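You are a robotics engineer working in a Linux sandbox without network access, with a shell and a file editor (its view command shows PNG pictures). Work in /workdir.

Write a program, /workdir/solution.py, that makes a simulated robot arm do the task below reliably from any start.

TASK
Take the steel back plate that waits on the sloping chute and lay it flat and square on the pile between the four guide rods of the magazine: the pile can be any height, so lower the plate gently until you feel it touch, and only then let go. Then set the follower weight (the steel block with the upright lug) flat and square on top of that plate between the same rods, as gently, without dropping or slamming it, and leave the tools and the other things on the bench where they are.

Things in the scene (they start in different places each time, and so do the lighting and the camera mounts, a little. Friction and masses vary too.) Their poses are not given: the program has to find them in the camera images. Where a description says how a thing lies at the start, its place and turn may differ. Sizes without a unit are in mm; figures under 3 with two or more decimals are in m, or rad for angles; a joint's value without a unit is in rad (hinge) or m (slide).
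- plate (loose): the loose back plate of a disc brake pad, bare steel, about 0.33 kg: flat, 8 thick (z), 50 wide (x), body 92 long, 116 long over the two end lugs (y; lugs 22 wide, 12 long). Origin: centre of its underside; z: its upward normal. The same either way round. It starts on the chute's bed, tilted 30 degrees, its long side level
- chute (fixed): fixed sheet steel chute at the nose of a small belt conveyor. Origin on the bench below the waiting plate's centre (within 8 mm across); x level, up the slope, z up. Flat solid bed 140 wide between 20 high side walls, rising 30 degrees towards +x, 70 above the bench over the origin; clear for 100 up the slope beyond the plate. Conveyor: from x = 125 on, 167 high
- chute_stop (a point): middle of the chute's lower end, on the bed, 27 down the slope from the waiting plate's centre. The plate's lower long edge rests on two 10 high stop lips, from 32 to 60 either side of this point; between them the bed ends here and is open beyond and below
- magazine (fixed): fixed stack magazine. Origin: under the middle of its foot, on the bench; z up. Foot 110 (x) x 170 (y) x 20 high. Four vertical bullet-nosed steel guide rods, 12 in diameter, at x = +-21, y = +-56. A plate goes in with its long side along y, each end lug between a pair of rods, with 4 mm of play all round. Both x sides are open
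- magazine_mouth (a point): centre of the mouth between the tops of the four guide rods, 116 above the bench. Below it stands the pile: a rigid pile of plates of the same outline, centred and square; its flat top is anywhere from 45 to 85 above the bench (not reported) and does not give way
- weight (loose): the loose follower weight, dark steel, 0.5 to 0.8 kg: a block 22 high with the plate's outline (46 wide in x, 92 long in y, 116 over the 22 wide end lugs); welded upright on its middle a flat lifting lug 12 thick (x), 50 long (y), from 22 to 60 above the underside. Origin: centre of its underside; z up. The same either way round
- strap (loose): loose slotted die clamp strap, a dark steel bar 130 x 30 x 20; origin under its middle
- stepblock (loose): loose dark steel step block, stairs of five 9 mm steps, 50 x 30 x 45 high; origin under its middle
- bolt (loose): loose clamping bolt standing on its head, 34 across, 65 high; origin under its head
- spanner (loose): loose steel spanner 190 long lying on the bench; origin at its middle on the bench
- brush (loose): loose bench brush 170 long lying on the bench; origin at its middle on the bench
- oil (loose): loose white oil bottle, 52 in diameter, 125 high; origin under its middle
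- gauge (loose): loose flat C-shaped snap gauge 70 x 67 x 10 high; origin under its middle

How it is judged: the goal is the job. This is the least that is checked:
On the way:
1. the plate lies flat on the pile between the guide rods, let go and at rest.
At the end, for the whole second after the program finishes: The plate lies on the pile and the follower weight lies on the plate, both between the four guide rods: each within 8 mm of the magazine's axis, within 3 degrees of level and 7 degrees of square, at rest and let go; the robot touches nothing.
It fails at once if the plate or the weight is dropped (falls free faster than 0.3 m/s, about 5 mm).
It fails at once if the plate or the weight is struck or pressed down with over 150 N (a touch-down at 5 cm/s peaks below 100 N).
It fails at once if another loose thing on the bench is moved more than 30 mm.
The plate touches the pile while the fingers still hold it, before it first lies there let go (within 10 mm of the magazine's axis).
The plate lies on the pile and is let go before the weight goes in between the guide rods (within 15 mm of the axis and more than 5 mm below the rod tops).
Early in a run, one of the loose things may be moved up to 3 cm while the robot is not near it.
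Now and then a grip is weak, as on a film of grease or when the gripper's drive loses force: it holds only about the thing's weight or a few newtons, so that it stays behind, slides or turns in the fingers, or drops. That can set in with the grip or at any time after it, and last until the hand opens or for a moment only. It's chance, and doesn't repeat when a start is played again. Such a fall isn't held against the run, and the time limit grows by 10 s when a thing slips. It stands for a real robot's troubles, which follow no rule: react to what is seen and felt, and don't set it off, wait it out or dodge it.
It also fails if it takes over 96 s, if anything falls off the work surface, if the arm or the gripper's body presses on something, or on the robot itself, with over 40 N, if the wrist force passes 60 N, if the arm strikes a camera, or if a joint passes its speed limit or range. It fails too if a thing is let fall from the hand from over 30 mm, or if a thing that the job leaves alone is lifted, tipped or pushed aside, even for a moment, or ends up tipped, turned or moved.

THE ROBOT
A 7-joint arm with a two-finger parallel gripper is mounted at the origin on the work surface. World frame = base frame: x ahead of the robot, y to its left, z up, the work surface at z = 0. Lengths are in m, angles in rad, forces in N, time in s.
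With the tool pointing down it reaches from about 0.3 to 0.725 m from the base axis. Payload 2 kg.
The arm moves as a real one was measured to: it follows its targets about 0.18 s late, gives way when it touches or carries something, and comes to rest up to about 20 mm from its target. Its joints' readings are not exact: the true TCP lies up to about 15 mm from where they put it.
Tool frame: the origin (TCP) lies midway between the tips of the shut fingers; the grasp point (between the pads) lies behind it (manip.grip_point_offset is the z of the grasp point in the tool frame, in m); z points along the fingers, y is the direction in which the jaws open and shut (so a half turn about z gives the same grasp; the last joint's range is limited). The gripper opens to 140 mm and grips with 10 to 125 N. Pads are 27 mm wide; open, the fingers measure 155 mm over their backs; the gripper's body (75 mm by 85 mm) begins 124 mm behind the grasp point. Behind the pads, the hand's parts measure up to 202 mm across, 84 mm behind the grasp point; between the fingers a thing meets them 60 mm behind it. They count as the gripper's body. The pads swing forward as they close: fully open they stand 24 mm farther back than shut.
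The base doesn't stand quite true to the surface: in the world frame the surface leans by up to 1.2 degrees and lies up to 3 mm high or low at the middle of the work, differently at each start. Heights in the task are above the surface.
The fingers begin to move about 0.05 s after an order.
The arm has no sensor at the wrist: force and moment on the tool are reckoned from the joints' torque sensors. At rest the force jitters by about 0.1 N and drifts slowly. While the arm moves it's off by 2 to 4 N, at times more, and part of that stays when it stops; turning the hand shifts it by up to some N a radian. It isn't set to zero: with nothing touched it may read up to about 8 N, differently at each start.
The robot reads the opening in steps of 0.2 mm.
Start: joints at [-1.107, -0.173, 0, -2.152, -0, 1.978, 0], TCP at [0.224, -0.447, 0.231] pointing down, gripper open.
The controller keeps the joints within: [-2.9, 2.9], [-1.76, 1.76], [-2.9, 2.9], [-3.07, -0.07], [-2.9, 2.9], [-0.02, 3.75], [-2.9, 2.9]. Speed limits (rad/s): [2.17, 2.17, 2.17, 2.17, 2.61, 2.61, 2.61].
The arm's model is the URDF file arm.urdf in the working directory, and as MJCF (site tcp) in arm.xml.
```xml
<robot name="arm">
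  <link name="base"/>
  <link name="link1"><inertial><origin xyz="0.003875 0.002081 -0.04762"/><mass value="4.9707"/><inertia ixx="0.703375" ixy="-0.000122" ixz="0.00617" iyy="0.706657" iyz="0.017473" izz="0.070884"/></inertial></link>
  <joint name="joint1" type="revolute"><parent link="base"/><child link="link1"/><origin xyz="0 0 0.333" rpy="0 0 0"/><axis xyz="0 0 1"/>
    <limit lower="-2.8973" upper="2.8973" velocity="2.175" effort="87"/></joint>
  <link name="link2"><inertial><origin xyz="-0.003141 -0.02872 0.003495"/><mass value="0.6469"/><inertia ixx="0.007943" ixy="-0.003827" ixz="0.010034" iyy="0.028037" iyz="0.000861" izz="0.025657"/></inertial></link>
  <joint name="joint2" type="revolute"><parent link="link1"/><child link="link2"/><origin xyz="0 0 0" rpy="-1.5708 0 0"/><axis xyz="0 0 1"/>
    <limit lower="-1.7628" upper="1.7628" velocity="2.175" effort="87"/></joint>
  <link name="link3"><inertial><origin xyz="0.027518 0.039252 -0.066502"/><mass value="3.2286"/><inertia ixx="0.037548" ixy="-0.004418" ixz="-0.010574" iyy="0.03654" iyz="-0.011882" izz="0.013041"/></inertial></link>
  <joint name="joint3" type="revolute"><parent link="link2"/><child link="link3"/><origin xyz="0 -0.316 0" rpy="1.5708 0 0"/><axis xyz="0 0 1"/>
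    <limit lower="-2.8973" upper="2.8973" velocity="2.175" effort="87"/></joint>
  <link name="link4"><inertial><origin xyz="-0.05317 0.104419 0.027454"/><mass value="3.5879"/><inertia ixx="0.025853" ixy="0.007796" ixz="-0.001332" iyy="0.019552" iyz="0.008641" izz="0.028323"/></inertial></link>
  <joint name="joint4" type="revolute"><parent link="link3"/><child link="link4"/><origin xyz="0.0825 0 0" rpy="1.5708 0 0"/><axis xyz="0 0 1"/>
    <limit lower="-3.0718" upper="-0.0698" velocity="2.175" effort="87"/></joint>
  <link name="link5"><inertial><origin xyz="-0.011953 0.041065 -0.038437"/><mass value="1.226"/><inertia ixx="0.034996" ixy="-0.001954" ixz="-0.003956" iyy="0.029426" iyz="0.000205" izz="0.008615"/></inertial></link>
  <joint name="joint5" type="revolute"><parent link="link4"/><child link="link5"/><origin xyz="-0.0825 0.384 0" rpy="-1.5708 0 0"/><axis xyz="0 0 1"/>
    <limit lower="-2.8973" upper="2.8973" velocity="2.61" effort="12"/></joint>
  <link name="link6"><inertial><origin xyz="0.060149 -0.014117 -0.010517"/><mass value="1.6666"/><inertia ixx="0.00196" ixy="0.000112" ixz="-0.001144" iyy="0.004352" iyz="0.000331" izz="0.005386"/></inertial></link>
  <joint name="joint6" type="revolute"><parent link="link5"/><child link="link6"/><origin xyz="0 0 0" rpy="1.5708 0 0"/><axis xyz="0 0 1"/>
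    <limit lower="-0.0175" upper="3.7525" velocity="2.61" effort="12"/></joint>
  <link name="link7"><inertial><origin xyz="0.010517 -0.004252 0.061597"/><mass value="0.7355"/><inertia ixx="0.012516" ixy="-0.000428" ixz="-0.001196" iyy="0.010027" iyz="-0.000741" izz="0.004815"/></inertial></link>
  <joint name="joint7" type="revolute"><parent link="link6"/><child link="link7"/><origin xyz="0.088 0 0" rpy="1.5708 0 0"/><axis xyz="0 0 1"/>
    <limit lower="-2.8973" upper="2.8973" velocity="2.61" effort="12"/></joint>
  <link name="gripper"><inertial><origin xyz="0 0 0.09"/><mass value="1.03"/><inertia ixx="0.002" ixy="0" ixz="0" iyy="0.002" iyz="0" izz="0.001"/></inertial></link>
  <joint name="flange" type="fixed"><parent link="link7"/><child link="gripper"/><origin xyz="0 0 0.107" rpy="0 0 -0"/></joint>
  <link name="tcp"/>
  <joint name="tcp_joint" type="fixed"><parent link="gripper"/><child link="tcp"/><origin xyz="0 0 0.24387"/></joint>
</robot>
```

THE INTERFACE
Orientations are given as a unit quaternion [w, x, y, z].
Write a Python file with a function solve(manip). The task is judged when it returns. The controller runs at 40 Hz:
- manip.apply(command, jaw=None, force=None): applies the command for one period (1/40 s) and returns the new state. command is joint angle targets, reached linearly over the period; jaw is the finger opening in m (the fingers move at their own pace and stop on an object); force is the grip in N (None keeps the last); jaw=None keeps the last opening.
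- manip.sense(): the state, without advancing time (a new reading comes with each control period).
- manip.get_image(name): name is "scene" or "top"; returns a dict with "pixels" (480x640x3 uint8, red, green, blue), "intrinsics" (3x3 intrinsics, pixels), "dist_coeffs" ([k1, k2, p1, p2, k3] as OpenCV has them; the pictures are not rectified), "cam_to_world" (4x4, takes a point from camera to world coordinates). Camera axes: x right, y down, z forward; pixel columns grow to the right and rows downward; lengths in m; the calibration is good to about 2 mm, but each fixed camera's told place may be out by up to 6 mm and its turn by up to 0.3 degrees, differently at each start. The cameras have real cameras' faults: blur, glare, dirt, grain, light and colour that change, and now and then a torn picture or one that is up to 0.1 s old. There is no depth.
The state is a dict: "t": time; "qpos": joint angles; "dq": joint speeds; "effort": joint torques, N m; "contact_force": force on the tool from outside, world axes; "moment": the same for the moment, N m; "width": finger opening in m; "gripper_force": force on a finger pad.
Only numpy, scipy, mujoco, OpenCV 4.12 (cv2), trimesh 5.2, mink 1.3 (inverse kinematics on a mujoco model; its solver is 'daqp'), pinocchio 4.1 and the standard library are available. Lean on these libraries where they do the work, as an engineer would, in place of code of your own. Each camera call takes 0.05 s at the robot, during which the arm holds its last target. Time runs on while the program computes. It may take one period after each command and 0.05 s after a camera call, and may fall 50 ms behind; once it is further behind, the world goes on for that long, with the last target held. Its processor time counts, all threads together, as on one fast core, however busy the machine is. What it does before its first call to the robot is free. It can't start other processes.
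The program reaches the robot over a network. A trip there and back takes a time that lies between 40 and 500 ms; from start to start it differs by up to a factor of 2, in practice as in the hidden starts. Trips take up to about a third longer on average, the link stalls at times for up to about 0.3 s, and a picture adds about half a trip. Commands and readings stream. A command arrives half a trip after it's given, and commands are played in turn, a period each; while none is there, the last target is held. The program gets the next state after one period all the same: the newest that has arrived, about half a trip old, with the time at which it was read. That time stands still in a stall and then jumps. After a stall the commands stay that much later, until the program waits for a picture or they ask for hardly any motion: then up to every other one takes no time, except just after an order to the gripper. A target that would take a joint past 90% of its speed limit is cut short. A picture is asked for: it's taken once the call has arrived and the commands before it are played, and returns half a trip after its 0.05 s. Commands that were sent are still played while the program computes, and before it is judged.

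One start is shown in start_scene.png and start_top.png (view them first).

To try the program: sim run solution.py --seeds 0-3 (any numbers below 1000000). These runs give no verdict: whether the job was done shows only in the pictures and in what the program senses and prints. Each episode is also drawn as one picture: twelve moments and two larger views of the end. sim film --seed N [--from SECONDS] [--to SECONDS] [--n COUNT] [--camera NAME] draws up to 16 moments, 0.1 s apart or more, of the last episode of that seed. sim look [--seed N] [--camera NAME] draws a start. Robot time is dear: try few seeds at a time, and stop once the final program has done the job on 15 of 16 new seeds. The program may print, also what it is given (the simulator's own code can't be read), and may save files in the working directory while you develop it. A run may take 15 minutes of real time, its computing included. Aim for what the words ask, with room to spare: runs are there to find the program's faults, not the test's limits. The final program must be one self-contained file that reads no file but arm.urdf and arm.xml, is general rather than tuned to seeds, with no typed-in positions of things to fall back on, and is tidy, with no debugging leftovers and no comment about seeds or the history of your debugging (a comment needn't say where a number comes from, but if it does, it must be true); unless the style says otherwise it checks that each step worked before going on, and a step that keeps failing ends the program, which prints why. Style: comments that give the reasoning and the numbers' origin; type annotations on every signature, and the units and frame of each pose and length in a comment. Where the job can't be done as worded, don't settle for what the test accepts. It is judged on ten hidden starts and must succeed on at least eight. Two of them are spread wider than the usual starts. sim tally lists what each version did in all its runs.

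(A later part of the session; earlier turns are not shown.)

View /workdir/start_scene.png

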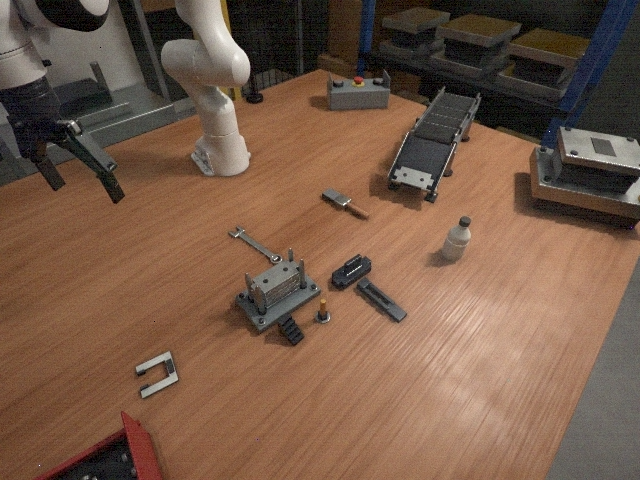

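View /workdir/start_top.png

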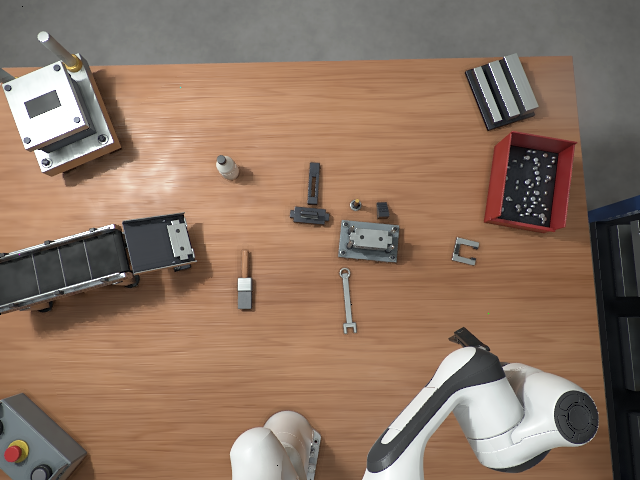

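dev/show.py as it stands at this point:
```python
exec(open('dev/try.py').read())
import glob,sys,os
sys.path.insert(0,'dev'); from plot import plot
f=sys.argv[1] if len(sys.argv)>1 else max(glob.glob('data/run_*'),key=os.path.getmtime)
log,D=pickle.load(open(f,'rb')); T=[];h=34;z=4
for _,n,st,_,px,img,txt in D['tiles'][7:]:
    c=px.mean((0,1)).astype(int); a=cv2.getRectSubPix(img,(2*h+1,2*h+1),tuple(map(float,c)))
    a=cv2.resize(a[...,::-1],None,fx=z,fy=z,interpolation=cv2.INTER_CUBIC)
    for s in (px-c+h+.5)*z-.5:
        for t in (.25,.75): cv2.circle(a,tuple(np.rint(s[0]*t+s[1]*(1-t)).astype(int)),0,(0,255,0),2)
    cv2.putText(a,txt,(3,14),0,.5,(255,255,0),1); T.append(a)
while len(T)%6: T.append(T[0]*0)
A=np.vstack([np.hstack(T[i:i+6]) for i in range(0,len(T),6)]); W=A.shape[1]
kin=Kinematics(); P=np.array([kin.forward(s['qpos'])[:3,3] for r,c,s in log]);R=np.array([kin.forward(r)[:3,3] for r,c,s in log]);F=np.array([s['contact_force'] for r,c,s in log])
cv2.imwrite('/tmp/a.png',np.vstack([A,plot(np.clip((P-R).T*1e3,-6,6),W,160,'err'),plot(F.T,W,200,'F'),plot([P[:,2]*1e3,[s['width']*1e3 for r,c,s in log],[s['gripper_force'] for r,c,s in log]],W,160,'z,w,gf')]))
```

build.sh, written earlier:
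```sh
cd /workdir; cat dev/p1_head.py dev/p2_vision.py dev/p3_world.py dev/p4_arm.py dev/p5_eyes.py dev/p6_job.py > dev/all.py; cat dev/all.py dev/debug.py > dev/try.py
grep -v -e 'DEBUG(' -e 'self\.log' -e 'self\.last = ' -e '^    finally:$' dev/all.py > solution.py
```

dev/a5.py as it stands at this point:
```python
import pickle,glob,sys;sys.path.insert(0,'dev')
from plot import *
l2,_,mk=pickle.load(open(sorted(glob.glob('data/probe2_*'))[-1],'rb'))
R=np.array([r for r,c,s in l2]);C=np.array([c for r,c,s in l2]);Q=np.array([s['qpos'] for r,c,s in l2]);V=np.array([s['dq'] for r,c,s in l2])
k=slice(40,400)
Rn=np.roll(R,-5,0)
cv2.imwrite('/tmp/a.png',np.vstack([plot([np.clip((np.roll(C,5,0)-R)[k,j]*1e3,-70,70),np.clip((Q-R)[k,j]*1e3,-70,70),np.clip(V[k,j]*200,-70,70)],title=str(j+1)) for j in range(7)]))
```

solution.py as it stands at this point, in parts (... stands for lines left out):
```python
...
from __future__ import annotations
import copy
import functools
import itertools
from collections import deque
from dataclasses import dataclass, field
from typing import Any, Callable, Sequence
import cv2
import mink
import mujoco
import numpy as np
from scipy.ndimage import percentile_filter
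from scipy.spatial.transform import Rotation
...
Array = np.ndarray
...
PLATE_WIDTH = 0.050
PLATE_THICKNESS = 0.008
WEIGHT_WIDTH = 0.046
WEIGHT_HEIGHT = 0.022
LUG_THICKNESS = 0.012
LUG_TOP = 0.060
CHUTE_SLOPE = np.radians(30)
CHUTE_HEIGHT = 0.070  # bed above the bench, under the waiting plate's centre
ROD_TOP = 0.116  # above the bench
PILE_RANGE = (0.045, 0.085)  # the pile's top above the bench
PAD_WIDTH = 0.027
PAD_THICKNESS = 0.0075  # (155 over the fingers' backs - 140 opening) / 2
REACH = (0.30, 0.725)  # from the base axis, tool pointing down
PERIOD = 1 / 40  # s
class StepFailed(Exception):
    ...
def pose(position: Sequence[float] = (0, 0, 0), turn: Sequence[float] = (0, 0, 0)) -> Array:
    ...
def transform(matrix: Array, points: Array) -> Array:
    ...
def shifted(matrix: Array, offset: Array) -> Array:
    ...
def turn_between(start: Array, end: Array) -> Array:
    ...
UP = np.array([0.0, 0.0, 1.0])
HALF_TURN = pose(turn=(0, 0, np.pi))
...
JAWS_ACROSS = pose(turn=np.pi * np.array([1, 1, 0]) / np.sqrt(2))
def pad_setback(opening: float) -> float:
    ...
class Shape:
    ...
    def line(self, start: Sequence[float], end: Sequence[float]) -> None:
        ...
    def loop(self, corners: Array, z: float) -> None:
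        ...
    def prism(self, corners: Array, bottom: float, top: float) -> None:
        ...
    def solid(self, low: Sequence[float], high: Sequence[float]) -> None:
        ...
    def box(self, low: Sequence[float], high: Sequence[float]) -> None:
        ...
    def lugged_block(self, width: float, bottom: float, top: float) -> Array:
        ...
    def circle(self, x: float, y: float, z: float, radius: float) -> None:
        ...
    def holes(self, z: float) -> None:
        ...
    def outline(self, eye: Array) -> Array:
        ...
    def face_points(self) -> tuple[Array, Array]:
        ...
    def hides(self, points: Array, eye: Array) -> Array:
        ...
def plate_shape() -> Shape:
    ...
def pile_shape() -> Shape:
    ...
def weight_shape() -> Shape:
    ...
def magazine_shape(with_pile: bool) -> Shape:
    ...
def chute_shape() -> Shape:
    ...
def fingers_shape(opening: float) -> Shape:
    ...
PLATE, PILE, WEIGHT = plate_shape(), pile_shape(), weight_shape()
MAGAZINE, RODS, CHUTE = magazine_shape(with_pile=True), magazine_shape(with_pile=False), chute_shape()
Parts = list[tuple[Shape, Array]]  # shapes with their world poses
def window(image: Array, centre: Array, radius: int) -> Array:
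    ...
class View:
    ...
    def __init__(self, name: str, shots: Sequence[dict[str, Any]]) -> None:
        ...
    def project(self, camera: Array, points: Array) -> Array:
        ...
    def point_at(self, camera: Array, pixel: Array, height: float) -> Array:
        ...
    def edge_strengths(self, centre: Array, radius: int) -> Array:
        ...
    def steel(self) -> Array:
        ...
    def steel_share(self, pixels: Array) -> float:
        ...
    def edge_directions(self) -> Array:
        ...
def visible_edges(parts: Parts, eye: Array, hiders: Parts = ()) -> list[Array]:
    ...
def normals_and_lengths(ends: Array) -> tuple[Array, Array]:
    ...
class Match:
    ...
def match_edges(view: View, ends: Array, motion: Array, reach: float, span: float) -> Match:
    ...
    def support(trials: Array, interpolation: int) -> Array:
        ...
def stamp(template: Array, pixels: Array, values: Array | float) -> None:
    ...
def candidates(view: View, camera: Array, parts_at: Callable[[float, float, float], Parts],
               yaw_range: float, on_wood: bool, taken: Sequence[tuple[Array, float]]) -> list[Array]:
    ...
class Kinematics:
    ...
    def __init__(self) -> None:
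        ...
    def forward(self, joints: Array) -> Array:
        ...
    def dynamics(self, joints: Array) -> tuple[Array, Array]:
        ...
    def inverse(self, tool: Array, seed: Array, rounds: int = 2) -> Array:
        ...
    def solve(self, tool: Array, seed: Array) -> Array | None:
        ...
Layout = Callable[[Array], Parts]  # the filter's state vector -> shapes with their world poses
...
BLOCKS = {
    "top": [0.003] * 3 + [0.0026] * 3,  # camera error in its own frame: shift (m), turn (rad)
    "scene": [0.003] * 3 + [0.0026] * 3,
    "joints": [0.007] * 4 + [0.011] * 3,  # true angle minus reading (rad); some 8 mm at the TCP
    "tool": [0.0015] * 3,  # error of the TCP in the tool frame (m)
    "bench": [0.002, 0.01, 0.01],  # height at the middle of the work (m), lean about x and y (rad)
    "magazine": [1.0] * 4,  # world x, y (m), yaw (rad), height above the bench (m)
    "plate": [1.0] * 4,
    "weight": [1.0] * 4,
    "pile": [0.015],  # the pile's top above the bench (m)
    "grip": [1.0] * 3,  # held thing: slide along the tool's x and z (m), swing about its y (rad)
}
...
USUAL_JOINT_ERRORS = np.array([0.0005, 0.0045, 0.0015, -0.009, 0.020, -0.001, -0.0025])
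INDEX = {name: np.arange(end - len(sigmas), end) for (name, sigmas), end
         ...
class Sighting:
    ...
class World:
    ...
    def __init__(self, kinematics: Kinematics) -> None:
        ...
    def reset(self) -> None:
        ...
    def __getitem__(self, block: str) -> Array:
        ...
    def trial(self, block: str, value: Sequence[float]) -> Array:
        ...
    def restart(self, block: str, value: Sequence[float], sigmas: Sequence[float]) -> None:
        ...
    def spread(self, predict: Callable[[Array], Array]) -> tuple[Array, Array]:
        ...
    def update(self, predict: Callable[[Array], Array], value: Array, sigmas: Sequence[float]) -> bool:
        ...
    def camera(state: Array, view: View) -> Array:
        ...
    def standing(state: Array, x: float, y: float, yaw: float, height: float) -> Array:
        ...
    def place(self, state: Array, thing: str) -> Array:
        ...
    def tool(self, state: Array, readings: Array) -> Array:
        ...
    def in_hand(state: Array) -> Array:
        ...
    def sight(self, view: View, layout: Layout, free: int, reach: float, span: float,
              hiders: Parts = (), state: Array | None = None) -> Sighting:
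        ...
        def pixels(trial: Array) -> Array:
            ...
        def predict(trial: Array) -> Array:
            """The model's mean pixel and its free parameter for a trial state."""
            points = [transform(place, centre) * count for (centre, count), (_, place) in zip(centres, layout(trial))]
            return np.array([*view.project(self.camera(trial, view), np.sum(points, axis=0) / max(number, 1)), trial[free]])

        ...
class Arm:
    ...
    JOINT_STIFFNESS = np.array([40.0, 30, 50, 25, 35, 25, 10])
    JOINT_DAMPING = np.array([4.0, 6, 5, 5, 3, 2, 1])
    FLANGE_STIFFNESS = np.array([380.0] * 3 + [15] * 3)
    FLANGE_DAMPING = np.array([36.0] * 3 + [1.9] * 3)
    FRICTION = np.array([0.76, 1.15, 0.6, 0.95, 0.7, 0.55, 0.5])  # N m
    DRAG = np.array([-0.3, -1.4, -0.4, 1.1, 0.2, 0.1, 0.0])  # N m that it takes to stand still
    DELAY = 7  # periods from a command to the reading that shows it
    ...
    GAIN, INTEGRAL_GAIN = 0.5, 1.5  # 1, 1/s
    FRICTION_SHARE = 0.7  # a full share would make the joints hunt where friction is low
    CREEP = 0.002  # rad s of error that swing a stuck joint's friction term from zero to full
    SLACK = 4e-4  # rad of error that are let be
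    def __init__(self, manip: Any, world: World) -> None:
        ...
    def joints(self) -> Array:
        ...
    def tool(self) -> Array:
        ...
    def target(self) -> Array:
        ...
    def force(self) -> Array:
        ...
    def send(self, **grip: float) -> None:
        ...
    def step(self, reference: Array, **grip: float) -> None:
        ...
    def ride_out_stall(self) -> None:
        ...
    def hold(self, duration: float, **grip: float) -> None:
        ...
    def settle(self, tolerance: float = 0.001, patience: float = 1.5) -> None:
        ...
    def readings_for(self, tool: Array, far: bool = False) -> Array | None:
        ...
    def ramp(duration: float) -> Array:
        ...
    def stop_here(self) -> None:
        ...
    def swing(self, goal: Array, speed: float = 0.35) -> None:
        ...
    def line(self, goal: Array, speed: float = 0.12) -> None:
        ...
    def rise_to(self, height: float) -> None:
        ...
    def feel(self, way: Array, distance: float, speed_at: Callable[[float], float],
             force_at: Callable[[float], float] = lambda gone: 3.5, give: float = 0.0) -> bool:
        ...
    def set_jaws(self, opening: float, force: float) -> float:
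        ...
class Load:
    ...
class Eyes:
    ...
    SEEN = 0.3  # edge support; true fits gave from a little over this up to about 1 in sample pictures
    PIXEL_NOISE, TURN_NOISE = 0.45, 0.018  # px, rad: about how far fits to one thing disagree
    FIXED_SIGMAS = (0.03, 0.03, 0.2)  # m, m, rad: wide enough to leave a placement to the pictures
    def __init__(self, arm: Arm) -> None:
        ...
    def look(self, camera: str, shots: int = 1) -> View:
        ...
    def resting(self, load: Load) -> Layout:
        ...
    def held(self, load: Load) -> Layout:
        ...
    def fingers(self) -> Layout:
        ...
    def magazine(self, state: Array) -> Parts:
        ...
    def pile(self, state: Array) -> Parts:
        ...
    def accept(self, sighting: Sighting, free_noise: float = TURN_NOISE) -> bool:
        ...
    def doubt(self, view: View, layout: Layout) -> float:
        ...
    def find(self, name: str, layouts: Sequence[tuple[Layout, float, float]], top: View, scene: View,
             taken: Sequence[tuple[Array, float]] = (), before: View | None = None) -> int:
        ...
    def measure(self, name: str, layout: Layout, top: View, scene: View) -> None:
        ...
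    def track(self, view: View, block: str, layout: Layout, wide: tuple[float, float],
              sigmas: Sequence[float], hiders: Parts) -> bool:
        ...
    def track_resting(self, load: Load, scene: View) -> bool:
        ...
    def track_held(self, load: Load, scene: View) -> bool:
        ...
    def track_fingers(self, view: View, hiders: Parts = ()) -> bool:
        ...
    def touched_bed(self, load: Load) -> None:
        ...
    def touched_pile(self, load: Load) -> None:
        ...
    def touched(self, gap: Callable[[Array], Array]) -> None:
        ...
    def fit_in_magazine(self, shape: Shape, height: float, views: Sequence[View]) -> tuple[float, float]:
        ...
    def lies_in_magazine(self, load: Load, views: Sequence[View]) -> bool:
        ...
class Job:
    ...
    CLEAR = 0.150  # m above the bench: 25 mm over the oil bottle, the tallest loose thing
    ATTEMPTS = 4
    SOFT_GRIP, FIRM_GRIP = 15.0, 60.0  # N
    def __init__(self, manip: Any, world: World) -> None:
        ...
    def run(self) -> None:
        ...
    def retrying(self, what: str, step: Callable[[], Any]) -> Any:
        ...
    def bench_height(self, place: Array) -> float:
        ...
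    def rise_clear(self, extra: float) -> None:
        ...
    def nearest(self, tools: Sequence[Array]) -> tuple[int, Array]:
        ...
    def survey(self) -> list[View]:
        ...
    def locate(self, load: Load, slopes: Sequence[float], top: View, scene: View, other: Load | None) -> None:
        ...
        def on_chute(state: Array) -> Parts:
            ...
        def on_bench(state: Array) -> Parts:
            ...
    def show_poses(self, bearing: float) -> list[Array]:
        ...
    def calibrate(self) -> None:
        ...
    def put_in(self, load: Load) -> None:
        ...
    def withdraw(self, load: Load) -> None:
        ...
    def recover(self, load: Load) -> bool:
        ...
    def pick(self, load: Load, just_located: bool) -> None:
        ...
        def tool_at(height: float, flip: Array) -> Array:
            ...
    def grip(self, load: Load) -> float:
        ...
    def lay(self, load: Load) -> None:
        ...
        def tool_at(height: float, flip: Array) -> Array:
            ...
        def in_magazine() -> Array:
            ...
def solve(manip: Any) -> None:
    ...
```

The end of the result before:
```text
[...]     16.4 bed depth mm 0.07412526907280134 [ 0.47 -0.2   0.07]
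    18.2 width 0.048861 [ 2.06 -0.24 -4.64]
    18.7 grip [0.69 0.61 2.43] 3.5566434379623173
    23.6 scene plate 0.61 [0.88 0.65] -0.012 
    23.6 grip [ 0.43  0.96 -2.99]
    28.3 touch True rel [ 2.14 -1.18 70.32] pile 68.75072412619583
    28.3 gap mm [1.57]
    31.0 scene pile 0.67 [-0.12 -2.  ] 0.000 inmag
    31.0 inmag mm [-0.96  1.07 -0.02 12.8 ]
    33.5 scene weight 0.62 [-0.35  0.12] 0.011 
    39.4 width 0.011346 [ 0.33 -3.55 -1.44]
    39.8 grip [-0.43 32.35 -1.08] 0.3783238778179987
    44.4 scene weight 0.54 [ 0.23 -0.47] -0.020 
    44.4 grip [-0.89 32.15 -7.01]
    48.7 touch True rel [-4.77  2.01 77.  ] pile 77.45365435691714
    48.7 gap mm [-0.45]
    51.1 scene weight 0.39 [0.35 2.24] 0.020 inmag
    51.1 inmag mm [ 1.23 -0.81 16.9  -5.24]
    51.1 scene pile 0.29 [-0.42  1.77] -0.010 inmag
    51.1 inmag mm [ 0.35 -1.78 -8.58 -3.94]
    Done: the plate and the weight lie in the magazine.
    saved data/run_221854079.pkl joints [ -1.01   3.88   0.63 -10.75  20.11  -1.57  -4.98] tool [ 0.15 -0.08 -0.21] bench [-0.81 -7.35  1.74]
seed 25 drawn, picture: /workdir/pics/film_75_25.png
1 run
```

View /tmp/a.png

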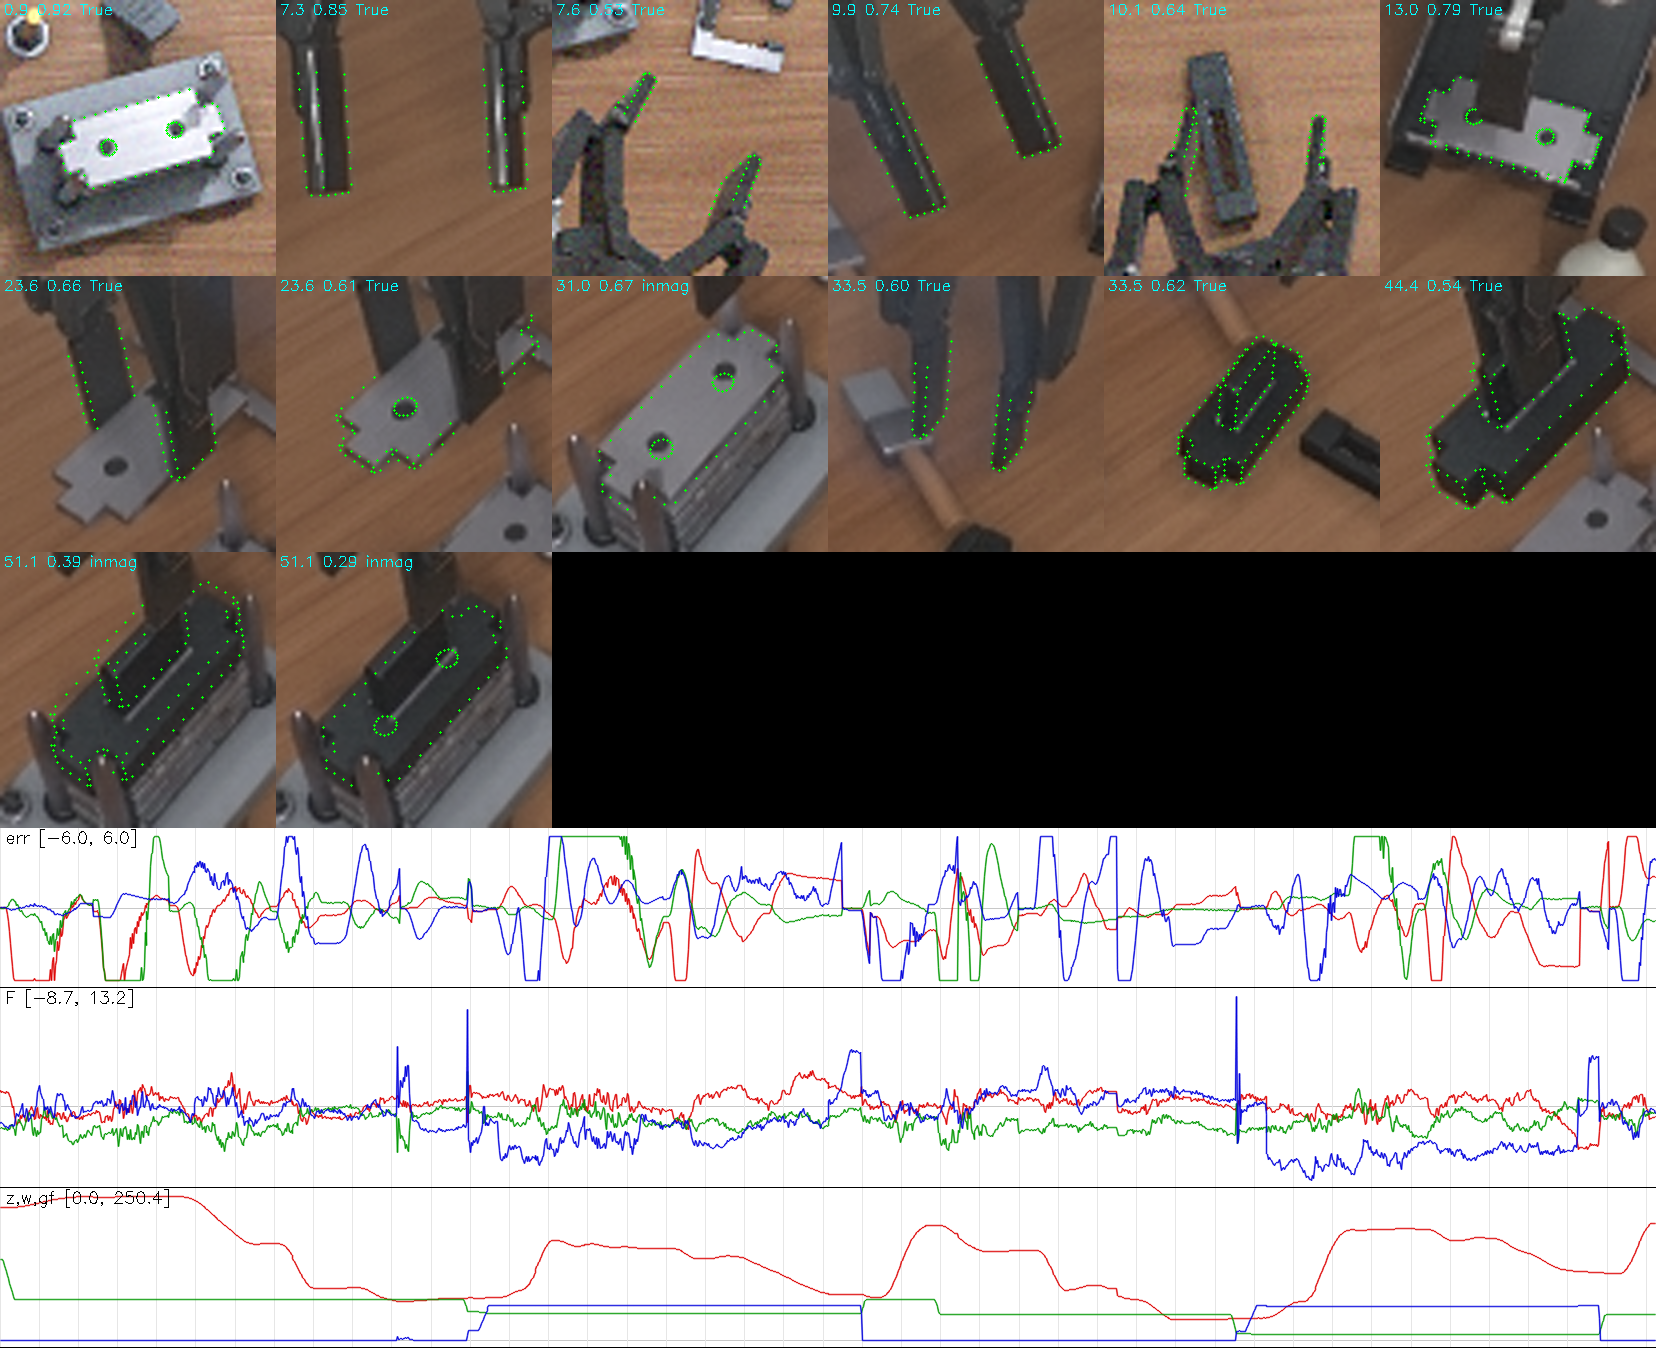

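```bash
cd /workdir; python - <<'E'
s=open('dev/p3_world.py').read()
a="            return np.array([*view.project(self.camera(trial, view), np.sum(points, axis=0) / max(number, 1)), trial[free]])\n"
assert a in s
s=s.replace(a,"            middle = np.sum(points, axis=0) / max(number, 1)\n            return np.array([*view.project(self.camera(trial, view), middle), trial[free]])\n")
open('dev/p3_world.py','w').write(s)
E
sh dev/build.sh; grep -n -i -e debug -e seed -e '\.log' -e pickle solution.py; sed -n '/^# -* arm$/,/def stop_here/p' solution.py
```

```text
481:    def inverse(self, tool: Array, seed: Array, rounds: int = 2) -> Array:
482:        """Joint angles near a seed that bring the tool to (or towards) a world pose."""
483:        self.configuration.update(seed)
491:    def solve(self, tool: Array, seed: Array) -> Array | None:
493:        joints = self.inverse(tool, seed, rounds=20)
755:        nominal, seed = tool @ pose(-self.world["tool"]), self.reference + offsets
756:        joints = self.kinematics.solve(nominal, seed) if far else self.kinematics.inverse(nominal, seed)
# -------------------------------------------------------------------------------------- arm
class Arm:
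    """Outer control loop, and moves that are given as true world poses of the tool.

    The arm is soft: it acts as springs and dampers at the joints and at the flange, and its joint
    friction leaves it up to 0.03 rad short of a command. So the torque that a move needs is worked
    out and fed forward as an offset of the command; a PI loop on the readings takes up the rest.
    """

    # The arm's response, fitted to recorded moves (SI units; flange: three shifts, three turns).
    JOINT_STIFFNESS = np.array([40.0, 30, 50, 25, 35, 25, 10])
    JOINT_DAMPING = np.array([4.0, 6, 5, 5, 3, 2, 1])
    FLANGE_STIFFNESS = np.array([380.0] * 3 + [15] * 3)
    FLANGE_DAMPING = np.array([36.0] * 3 + [1.9] * 3)
    FRICTION = np.array([0.76, 1.15, 0.6, 0.95, 0.7, 0.55, 0.5])  # N m
    DRAG = np.array([-0.3, -1.4, -0.4, 1.1, 0.2, 0.1, 0.0])  # N m that it takes to stand still
    DELAY = 7  # periods from a command to the reading that shows it
    # Tuned on a simulation of that response, with the friction and the delay varied.
    GAIN, INTEGRAL_GAIN = 0.5, 1.5  # 1, 1/s
    FRICTION_SHARE = 0.7  # a full share would make the joints hunt where friction is low
    CREEP = 0.002  # rad s of error that swing a stuck joint's friction term from zero to full
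    SLACK = 4e-4  # rad of error that are let be

    def __init__(self, manip: Any, world: World) -> None:
        self.manip, self.world, self.kinematics = manip, world, world.kinematics
        self.state = manip.sense()
        self.reference = np.array(self.state["qpos"])  # rad, as readings: where the joints should be
        self.command = self.reference.copy()
        self.speed, self.acceleration = np.zeros(7), np.zeros(7)  # of the reference
        self.history = deque([self.reference] * self.DELAY, maxlen=self.DELAY)
        self.forces = deque([np.array(self.state["contact_force"])], maxlen=3)
        self.bias = np.zeros(7)  # rad, the integral part
        self.heading = np.zeros(7)  # -1..1: against which side of its dead band each joint is held
        self.load = 0.0  # N, weight of the carried thing
        self.unsteady = 0  # periods for which the readings are not to be compared with the reference
        self.stale = 0  # periods since the last new reading
        self.held_width: float | None = None  # m, the opening to be expected while a thing is held

    @property
    def joints(self) -> Array:
        """Newest joint readings (rad)."""
        return np.asarray(self.state["qpos"])

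    @property
    def tool(self) -> Array:
        """Best estimate of the tool's world pose."""
        return self.world.tool(self.world.state, self.joints)

    @property
    def target(self) -> Array:
        """World pose where the tool should be now."""
        return self.world.tool(self.world.state, self.reference)

    @property
    def force(self) -> Array:
        """Force on the tool (N, world axes), lightly smoothed; it has an unknown offset."""
        return np.mean(self.forces, axis=0)

    def send(self, **grip: float) -> None:
        """Send the present command for one period and take in the reading."""
        before = self.state["t"]
        self.state = self.manip.apply(self.command, **grip)
        self.stale = 0 if self.state["t"] > before else self.stale + 1
        self.forces.append(np.asarray(self.state["contact_force"]))

    def step(self, reference: Array, **grip: float) -> None:
        """Follow a joint reference (rad, as readings) for one period; `grip` goes to the gripper."""
        speed = (reference - self.reference) / PERIOD
        error = np.zeros(7) if self.unsteady else self.history[0] - self.joints
        self.unsteady = max(self.unsteady - 1, 0)
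        self.acceleration += 0.5 * (np.clip((speed - self.speed) / PERIOD, -2, 2) - self.acceleration)
        self.reference, self.speed = reference, speed
        self.history.append(reference)
        # At speed the error mostly shows the unknown delay, which must not be integrated.
        calm = 1 / (1 + (np.abs(self.history[-1] - self.history[0]).max() / 0.04) ** 2)
        self.bias += self.INTEGRAL_GAIN * PERIOD * calm * error
        stuck = error - np.clip(error, -self.SLACK, self.SLACK)
        self.heading = np.clip(self.heading + PERIOD * (speed / 3e-4 + stuck / self.CREEP), -1, 1)
        flange, inertia = self.kinematics.dynamics(reference)
        stiffness = np.diag(self.JOINT_STIFFNESS) + flange.T * self.FLANGE_STIFFNESS @ flange
        damping = np.diag(self.JOINT_DAMPING) + flange.T * self.FLANGE_DAMPING @ flange
        torque = (inertia @ self.acceleration + damping @ speed + self.DRAG + flange[2] * self.load
                  + self.FRICTION_SHARE * self.FRICTION * self.heading)
        self.command = reference + np.linalg.solve(stiffness, torque) + self.GAIN * error + self.bias
        self.send(**grip)
        if self.stale >= 2:
            self.ride_out_stall()
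        if self.held_width is not None and self.state["width"] < self.held_width - 0.005:
            self.held_width, self.load = None, 0.0
            raise StepFailed("it slipped out of the fingers")

    def ride_out_stall(self) -> None:
        """Hold still while the link stalls, and until the queued commands have drained."""
        waited = 0
        while self.stale:
            self.send()
            waited += 1
        if waited > 1:
            for _ in range(waited + 2):
                self.send()
            self.unsteady = 2 * self.DELAY

    def hold(self, duration: float, **grip: float) -> None:
        """Keep the reference for a time (s)."""
        for count in range(round(duration / PERIOD)):
            self.step(self.reference, **(grip if count == 0 else {}))

    def settle(self, tolerance: float = 0.001, patience: float = 1.5) -> None:
        """Wait until the TCP rests within a tolerance (m) of its target, at most `patience` s."""
        for count in range(round(patience / PERIOD)):
            self.step(self.reference)
            tool, target = self.tool, self.target
            # A turn counts as the shift it makes at the end of a plate, 60 mm from the TCP.
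            off = max(np.linalg.norm(tool[:3, 3] - target[:3, 3]), 0.06 * np.linalg.norm(turn_between(tool, target)))
            if count >= self.DELAY and off < tolerance and np.abs(self.state["dq"]).max() < 0.012:
                return

    def readings_for(self, tool: Array, far: bool = False) -> Array | None:
        """Joint readings (rad) that put the tool at a world pose; None if a far one is out of reach."""
        offsets = self.world["joints"]
        nominal, seed = tool @ pose(-self.world["tool"]), self.reference + offsets
        joints = self.kinematics.solve(nominal, seed) if far else self.kinematics.inverse(nominal, seed)
        return None if joints is None else joints - offsets

    @staticmethod
    def ramp(duration: float) -> Array:
        """Shares of the way, one per period, of a smooth move of a duration (s)."""
        count = int(np.ceil(duration / PERIOD))
        return (1 - np.cos(np.pi * np.arange(1, count + 1) / count)) / 2

    def stop_here(self) -> None:
```

```bash
cd /workdir; sed -i 's/\bseed\b/guess/g' dev/p3_world.py dev/p4_arm.py; python - <<'E'
s=open('dev/p4_arm.py').read()
s=s.replace("""    # The arm's response, fitted to recorded moves (SI units; flange: three shifts, three turns).
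""","""    # The arm's response (SI units; flange: three shifts, three turns). The joints' springs and dampers
    # are assumed to be the usual ones of such a controller; the rest was then fitted to recorded moves.
""")
open('dev/p4_arm.py','w').write(s)
E
sh dev/build.sh; md5sum solution.py; sim run solution.py --seeds 1000-1007 | tee /tmp/r.txt | grep -v -e drawn -e printed | sed 's/(forces smoothed.*limit)//'; cat > dev/ends.py <<'E'
import re,cv2,numpy as np
F=re.findall(r'picture: (\S+)',open('/tmp/r.txt').read()); T=[]
for f in F:
    a=cv2.imread(f); s=cv2.resize(a[0:225,0:300],(600,450),interpolation=cv2.INTER_CUBIC)[130:400,110:500]; e=a[675:,600:][130:400,110:500]
    t=cv2.resize(np.hstack([s,e]),None,fx=1.25,fy=1.25,interpolation=cv2.INTER_CUBIC); cv2.putText(t,f[-8:-4],(5,20),0,.7,(0,255,0),2); T.append(t)
cv2.imwrite('/tmp/a.png',np.vstack([np.hstack(T[i:i+2]) for i in range(0,len(T),2)]))
E
python dev/ends.py
```

View /tmp/a.png

```text
58c28345623f97129ae3ebe5672727f0  solution.py
seed 1000: ran (50.43 s, 4.1 s of it while the program computed)
  peaks : {'wrist_N': 10.43, 'joint_speed': 0.51}
    Done: the plate and the weight lie in the magazine.
seed 1001: ran (56.27 s, 4.47 s of it while the program computed)
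  peaks : {'wrist_N': 7.45, 'joint_speed': 0.54}
    The fingers were not seen clearly; showing them elsewhere.
    The fingers were not seen clearly; showing them elsewhere.
    The fingers were not seen clearly; showing them elsewhere.
    Done: the plate and the weight lie in the magazine.
seed 1002: ran (53.33 s, 4.03 s of it while the program computed)
  peaks : {'wrist_N': 8.57, 'joint_speed': 0.4}
    Done: the plate and the weight lie in the magazine.
seed 1003: ran (50.98 s, 4.31 s of it while the program computed)
  peaks : {'wrist_N': 7.09, 'joint_speed': 0.47}
    The weight is not seen clearly in the hand; feeling the way from higher up.
    Done: the plate and the weight lie in the magazine.
seed 1004: ran (54.33 s, 4.22 s of it while the program computed)
  peaks : {'wrist_N': 9.77, 'joint_speed': 0.53}
    Done: the plate and the weight lie in the magazine.
seed 1005: ran (47.92 s, 4.1 s of it while the program computed)
  peaks : {'wrist_N': 9.12, 'joint_speed': 0.46}
    Done: the plate and the weight lie in the magazine.
seed 1006: ran (51.49 s, 3.97 s of it while the program computed)
  peaks : {'wrist_N': 6.83, 'joint_speed': 0.41}
    Done: the plate and the weight lie in the magazine.
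seed 1007: ran (50.47 s, 3.98 s of it while the program computed)
  peaks : {'wrist_N': 13.38, 'joint_speed': 0.39}
    Done: the plate and the weight lie in the magazine.
8 run
```

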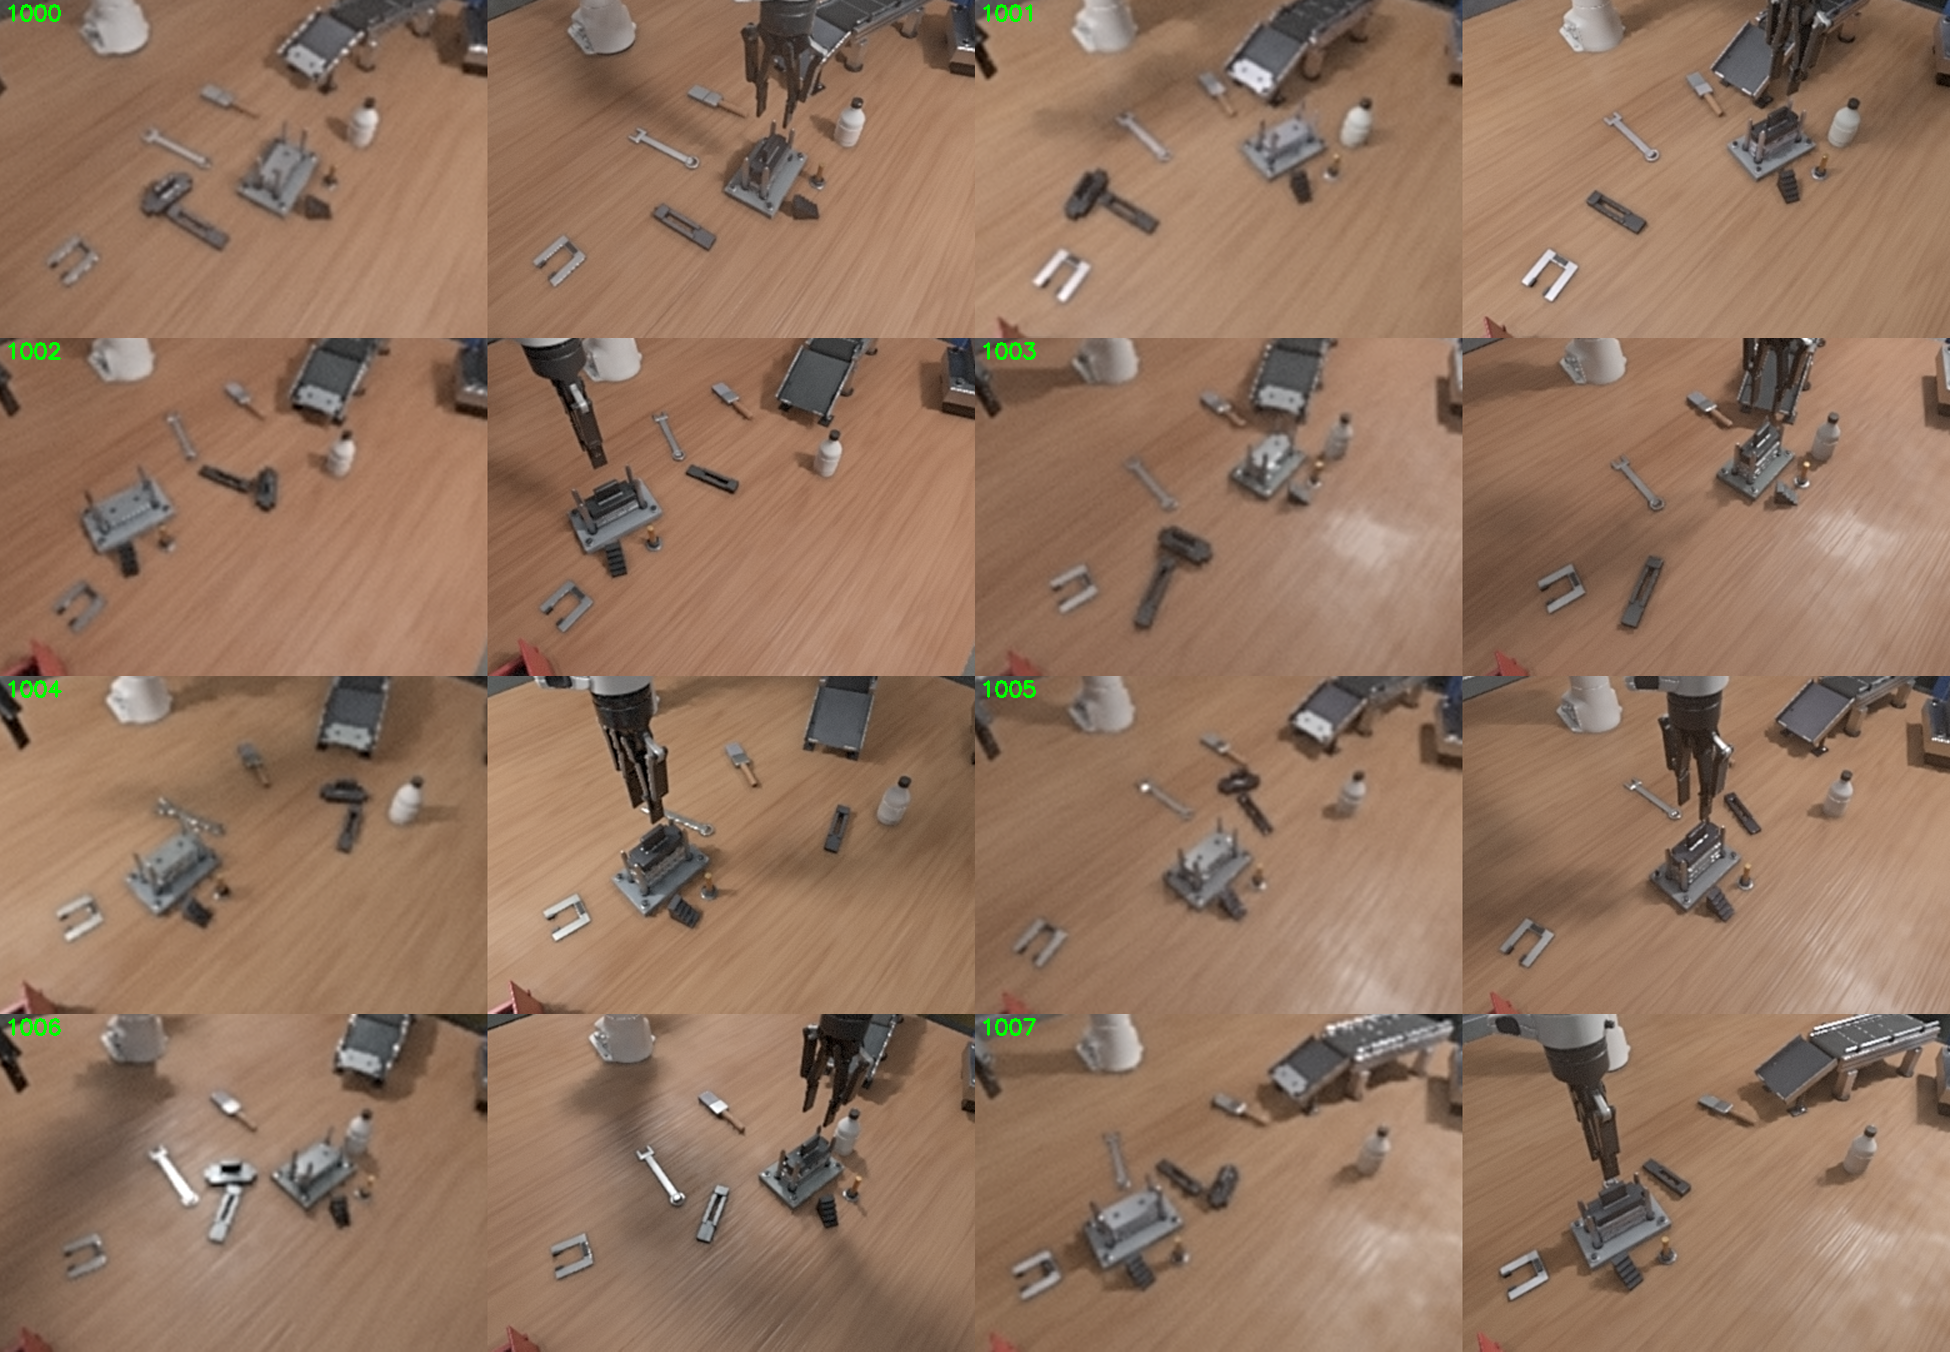

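```bash
cd /workdir; (cat dev/try.py; echo 'Job.put_in=lambda *a:None') > dev/try_cal.py; sim run dev/try_cal.py --seeds 1001; python dev/show.py; python -c "
import cv2; cv2.imwrite('/tmp/a.png',cv2.imread('/tmp/a.png')[:552])"
```

View /tmp/a.png

```text
seed 1001: ran (16.12 s, 3.88 s of it while the program computed)
  peaks (forces smoothed over 0.04 s; joint_speed as a share of its limit): {'wrist_N': 1.7, 'joint_speed': 0.4}
  printed:
    7.0 scene fingers 0.61 [-0.12 -0.7 ] 0.000 
    7.2 top fingers 1.00 [0.59 0.53] 0.000 
    9.4 scene fingers 0.21 [-0.35 -0.12] 0.000 False
    9.6 top fingers 0.76 [0.77 0.53] 0.000 
    The fingers were not seen clearly; showing them elsewhere.
    10.8 scene fingers 0.22 [-1.59 -2.94] 0.000 False
    11.0 top fingers 0.70 [-0.12  0.35] 0.000 
    The fingers were not seen clearly; showing them elsewhere.
    13.0 scene fingers 0.20 [0.35 0.  ] 0.000 False
    13.2 top fingers 0.70 [0. 0.] 0.000 
    The fingers were not seen clearly; showing them elsewhere.
    14.6 scene fingers 0.37 [-0.12  0.23] 0.000 
    14.8 top fingers 0.54 [0.12 0.23] 0.000 
    Done: the plate and the weight lie in the magazine.
    saved data/run_222021770.pkl joints [  0.6    2.67   0.88 -10.12  18.    -3.32  -2.4 ] tool [-0.2  -0.11 -0.49] bench [-0.22 10.85  2.11]
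seed 1001 drawn, picture: /workdir/pics/film_84_1001.png
1 run
```

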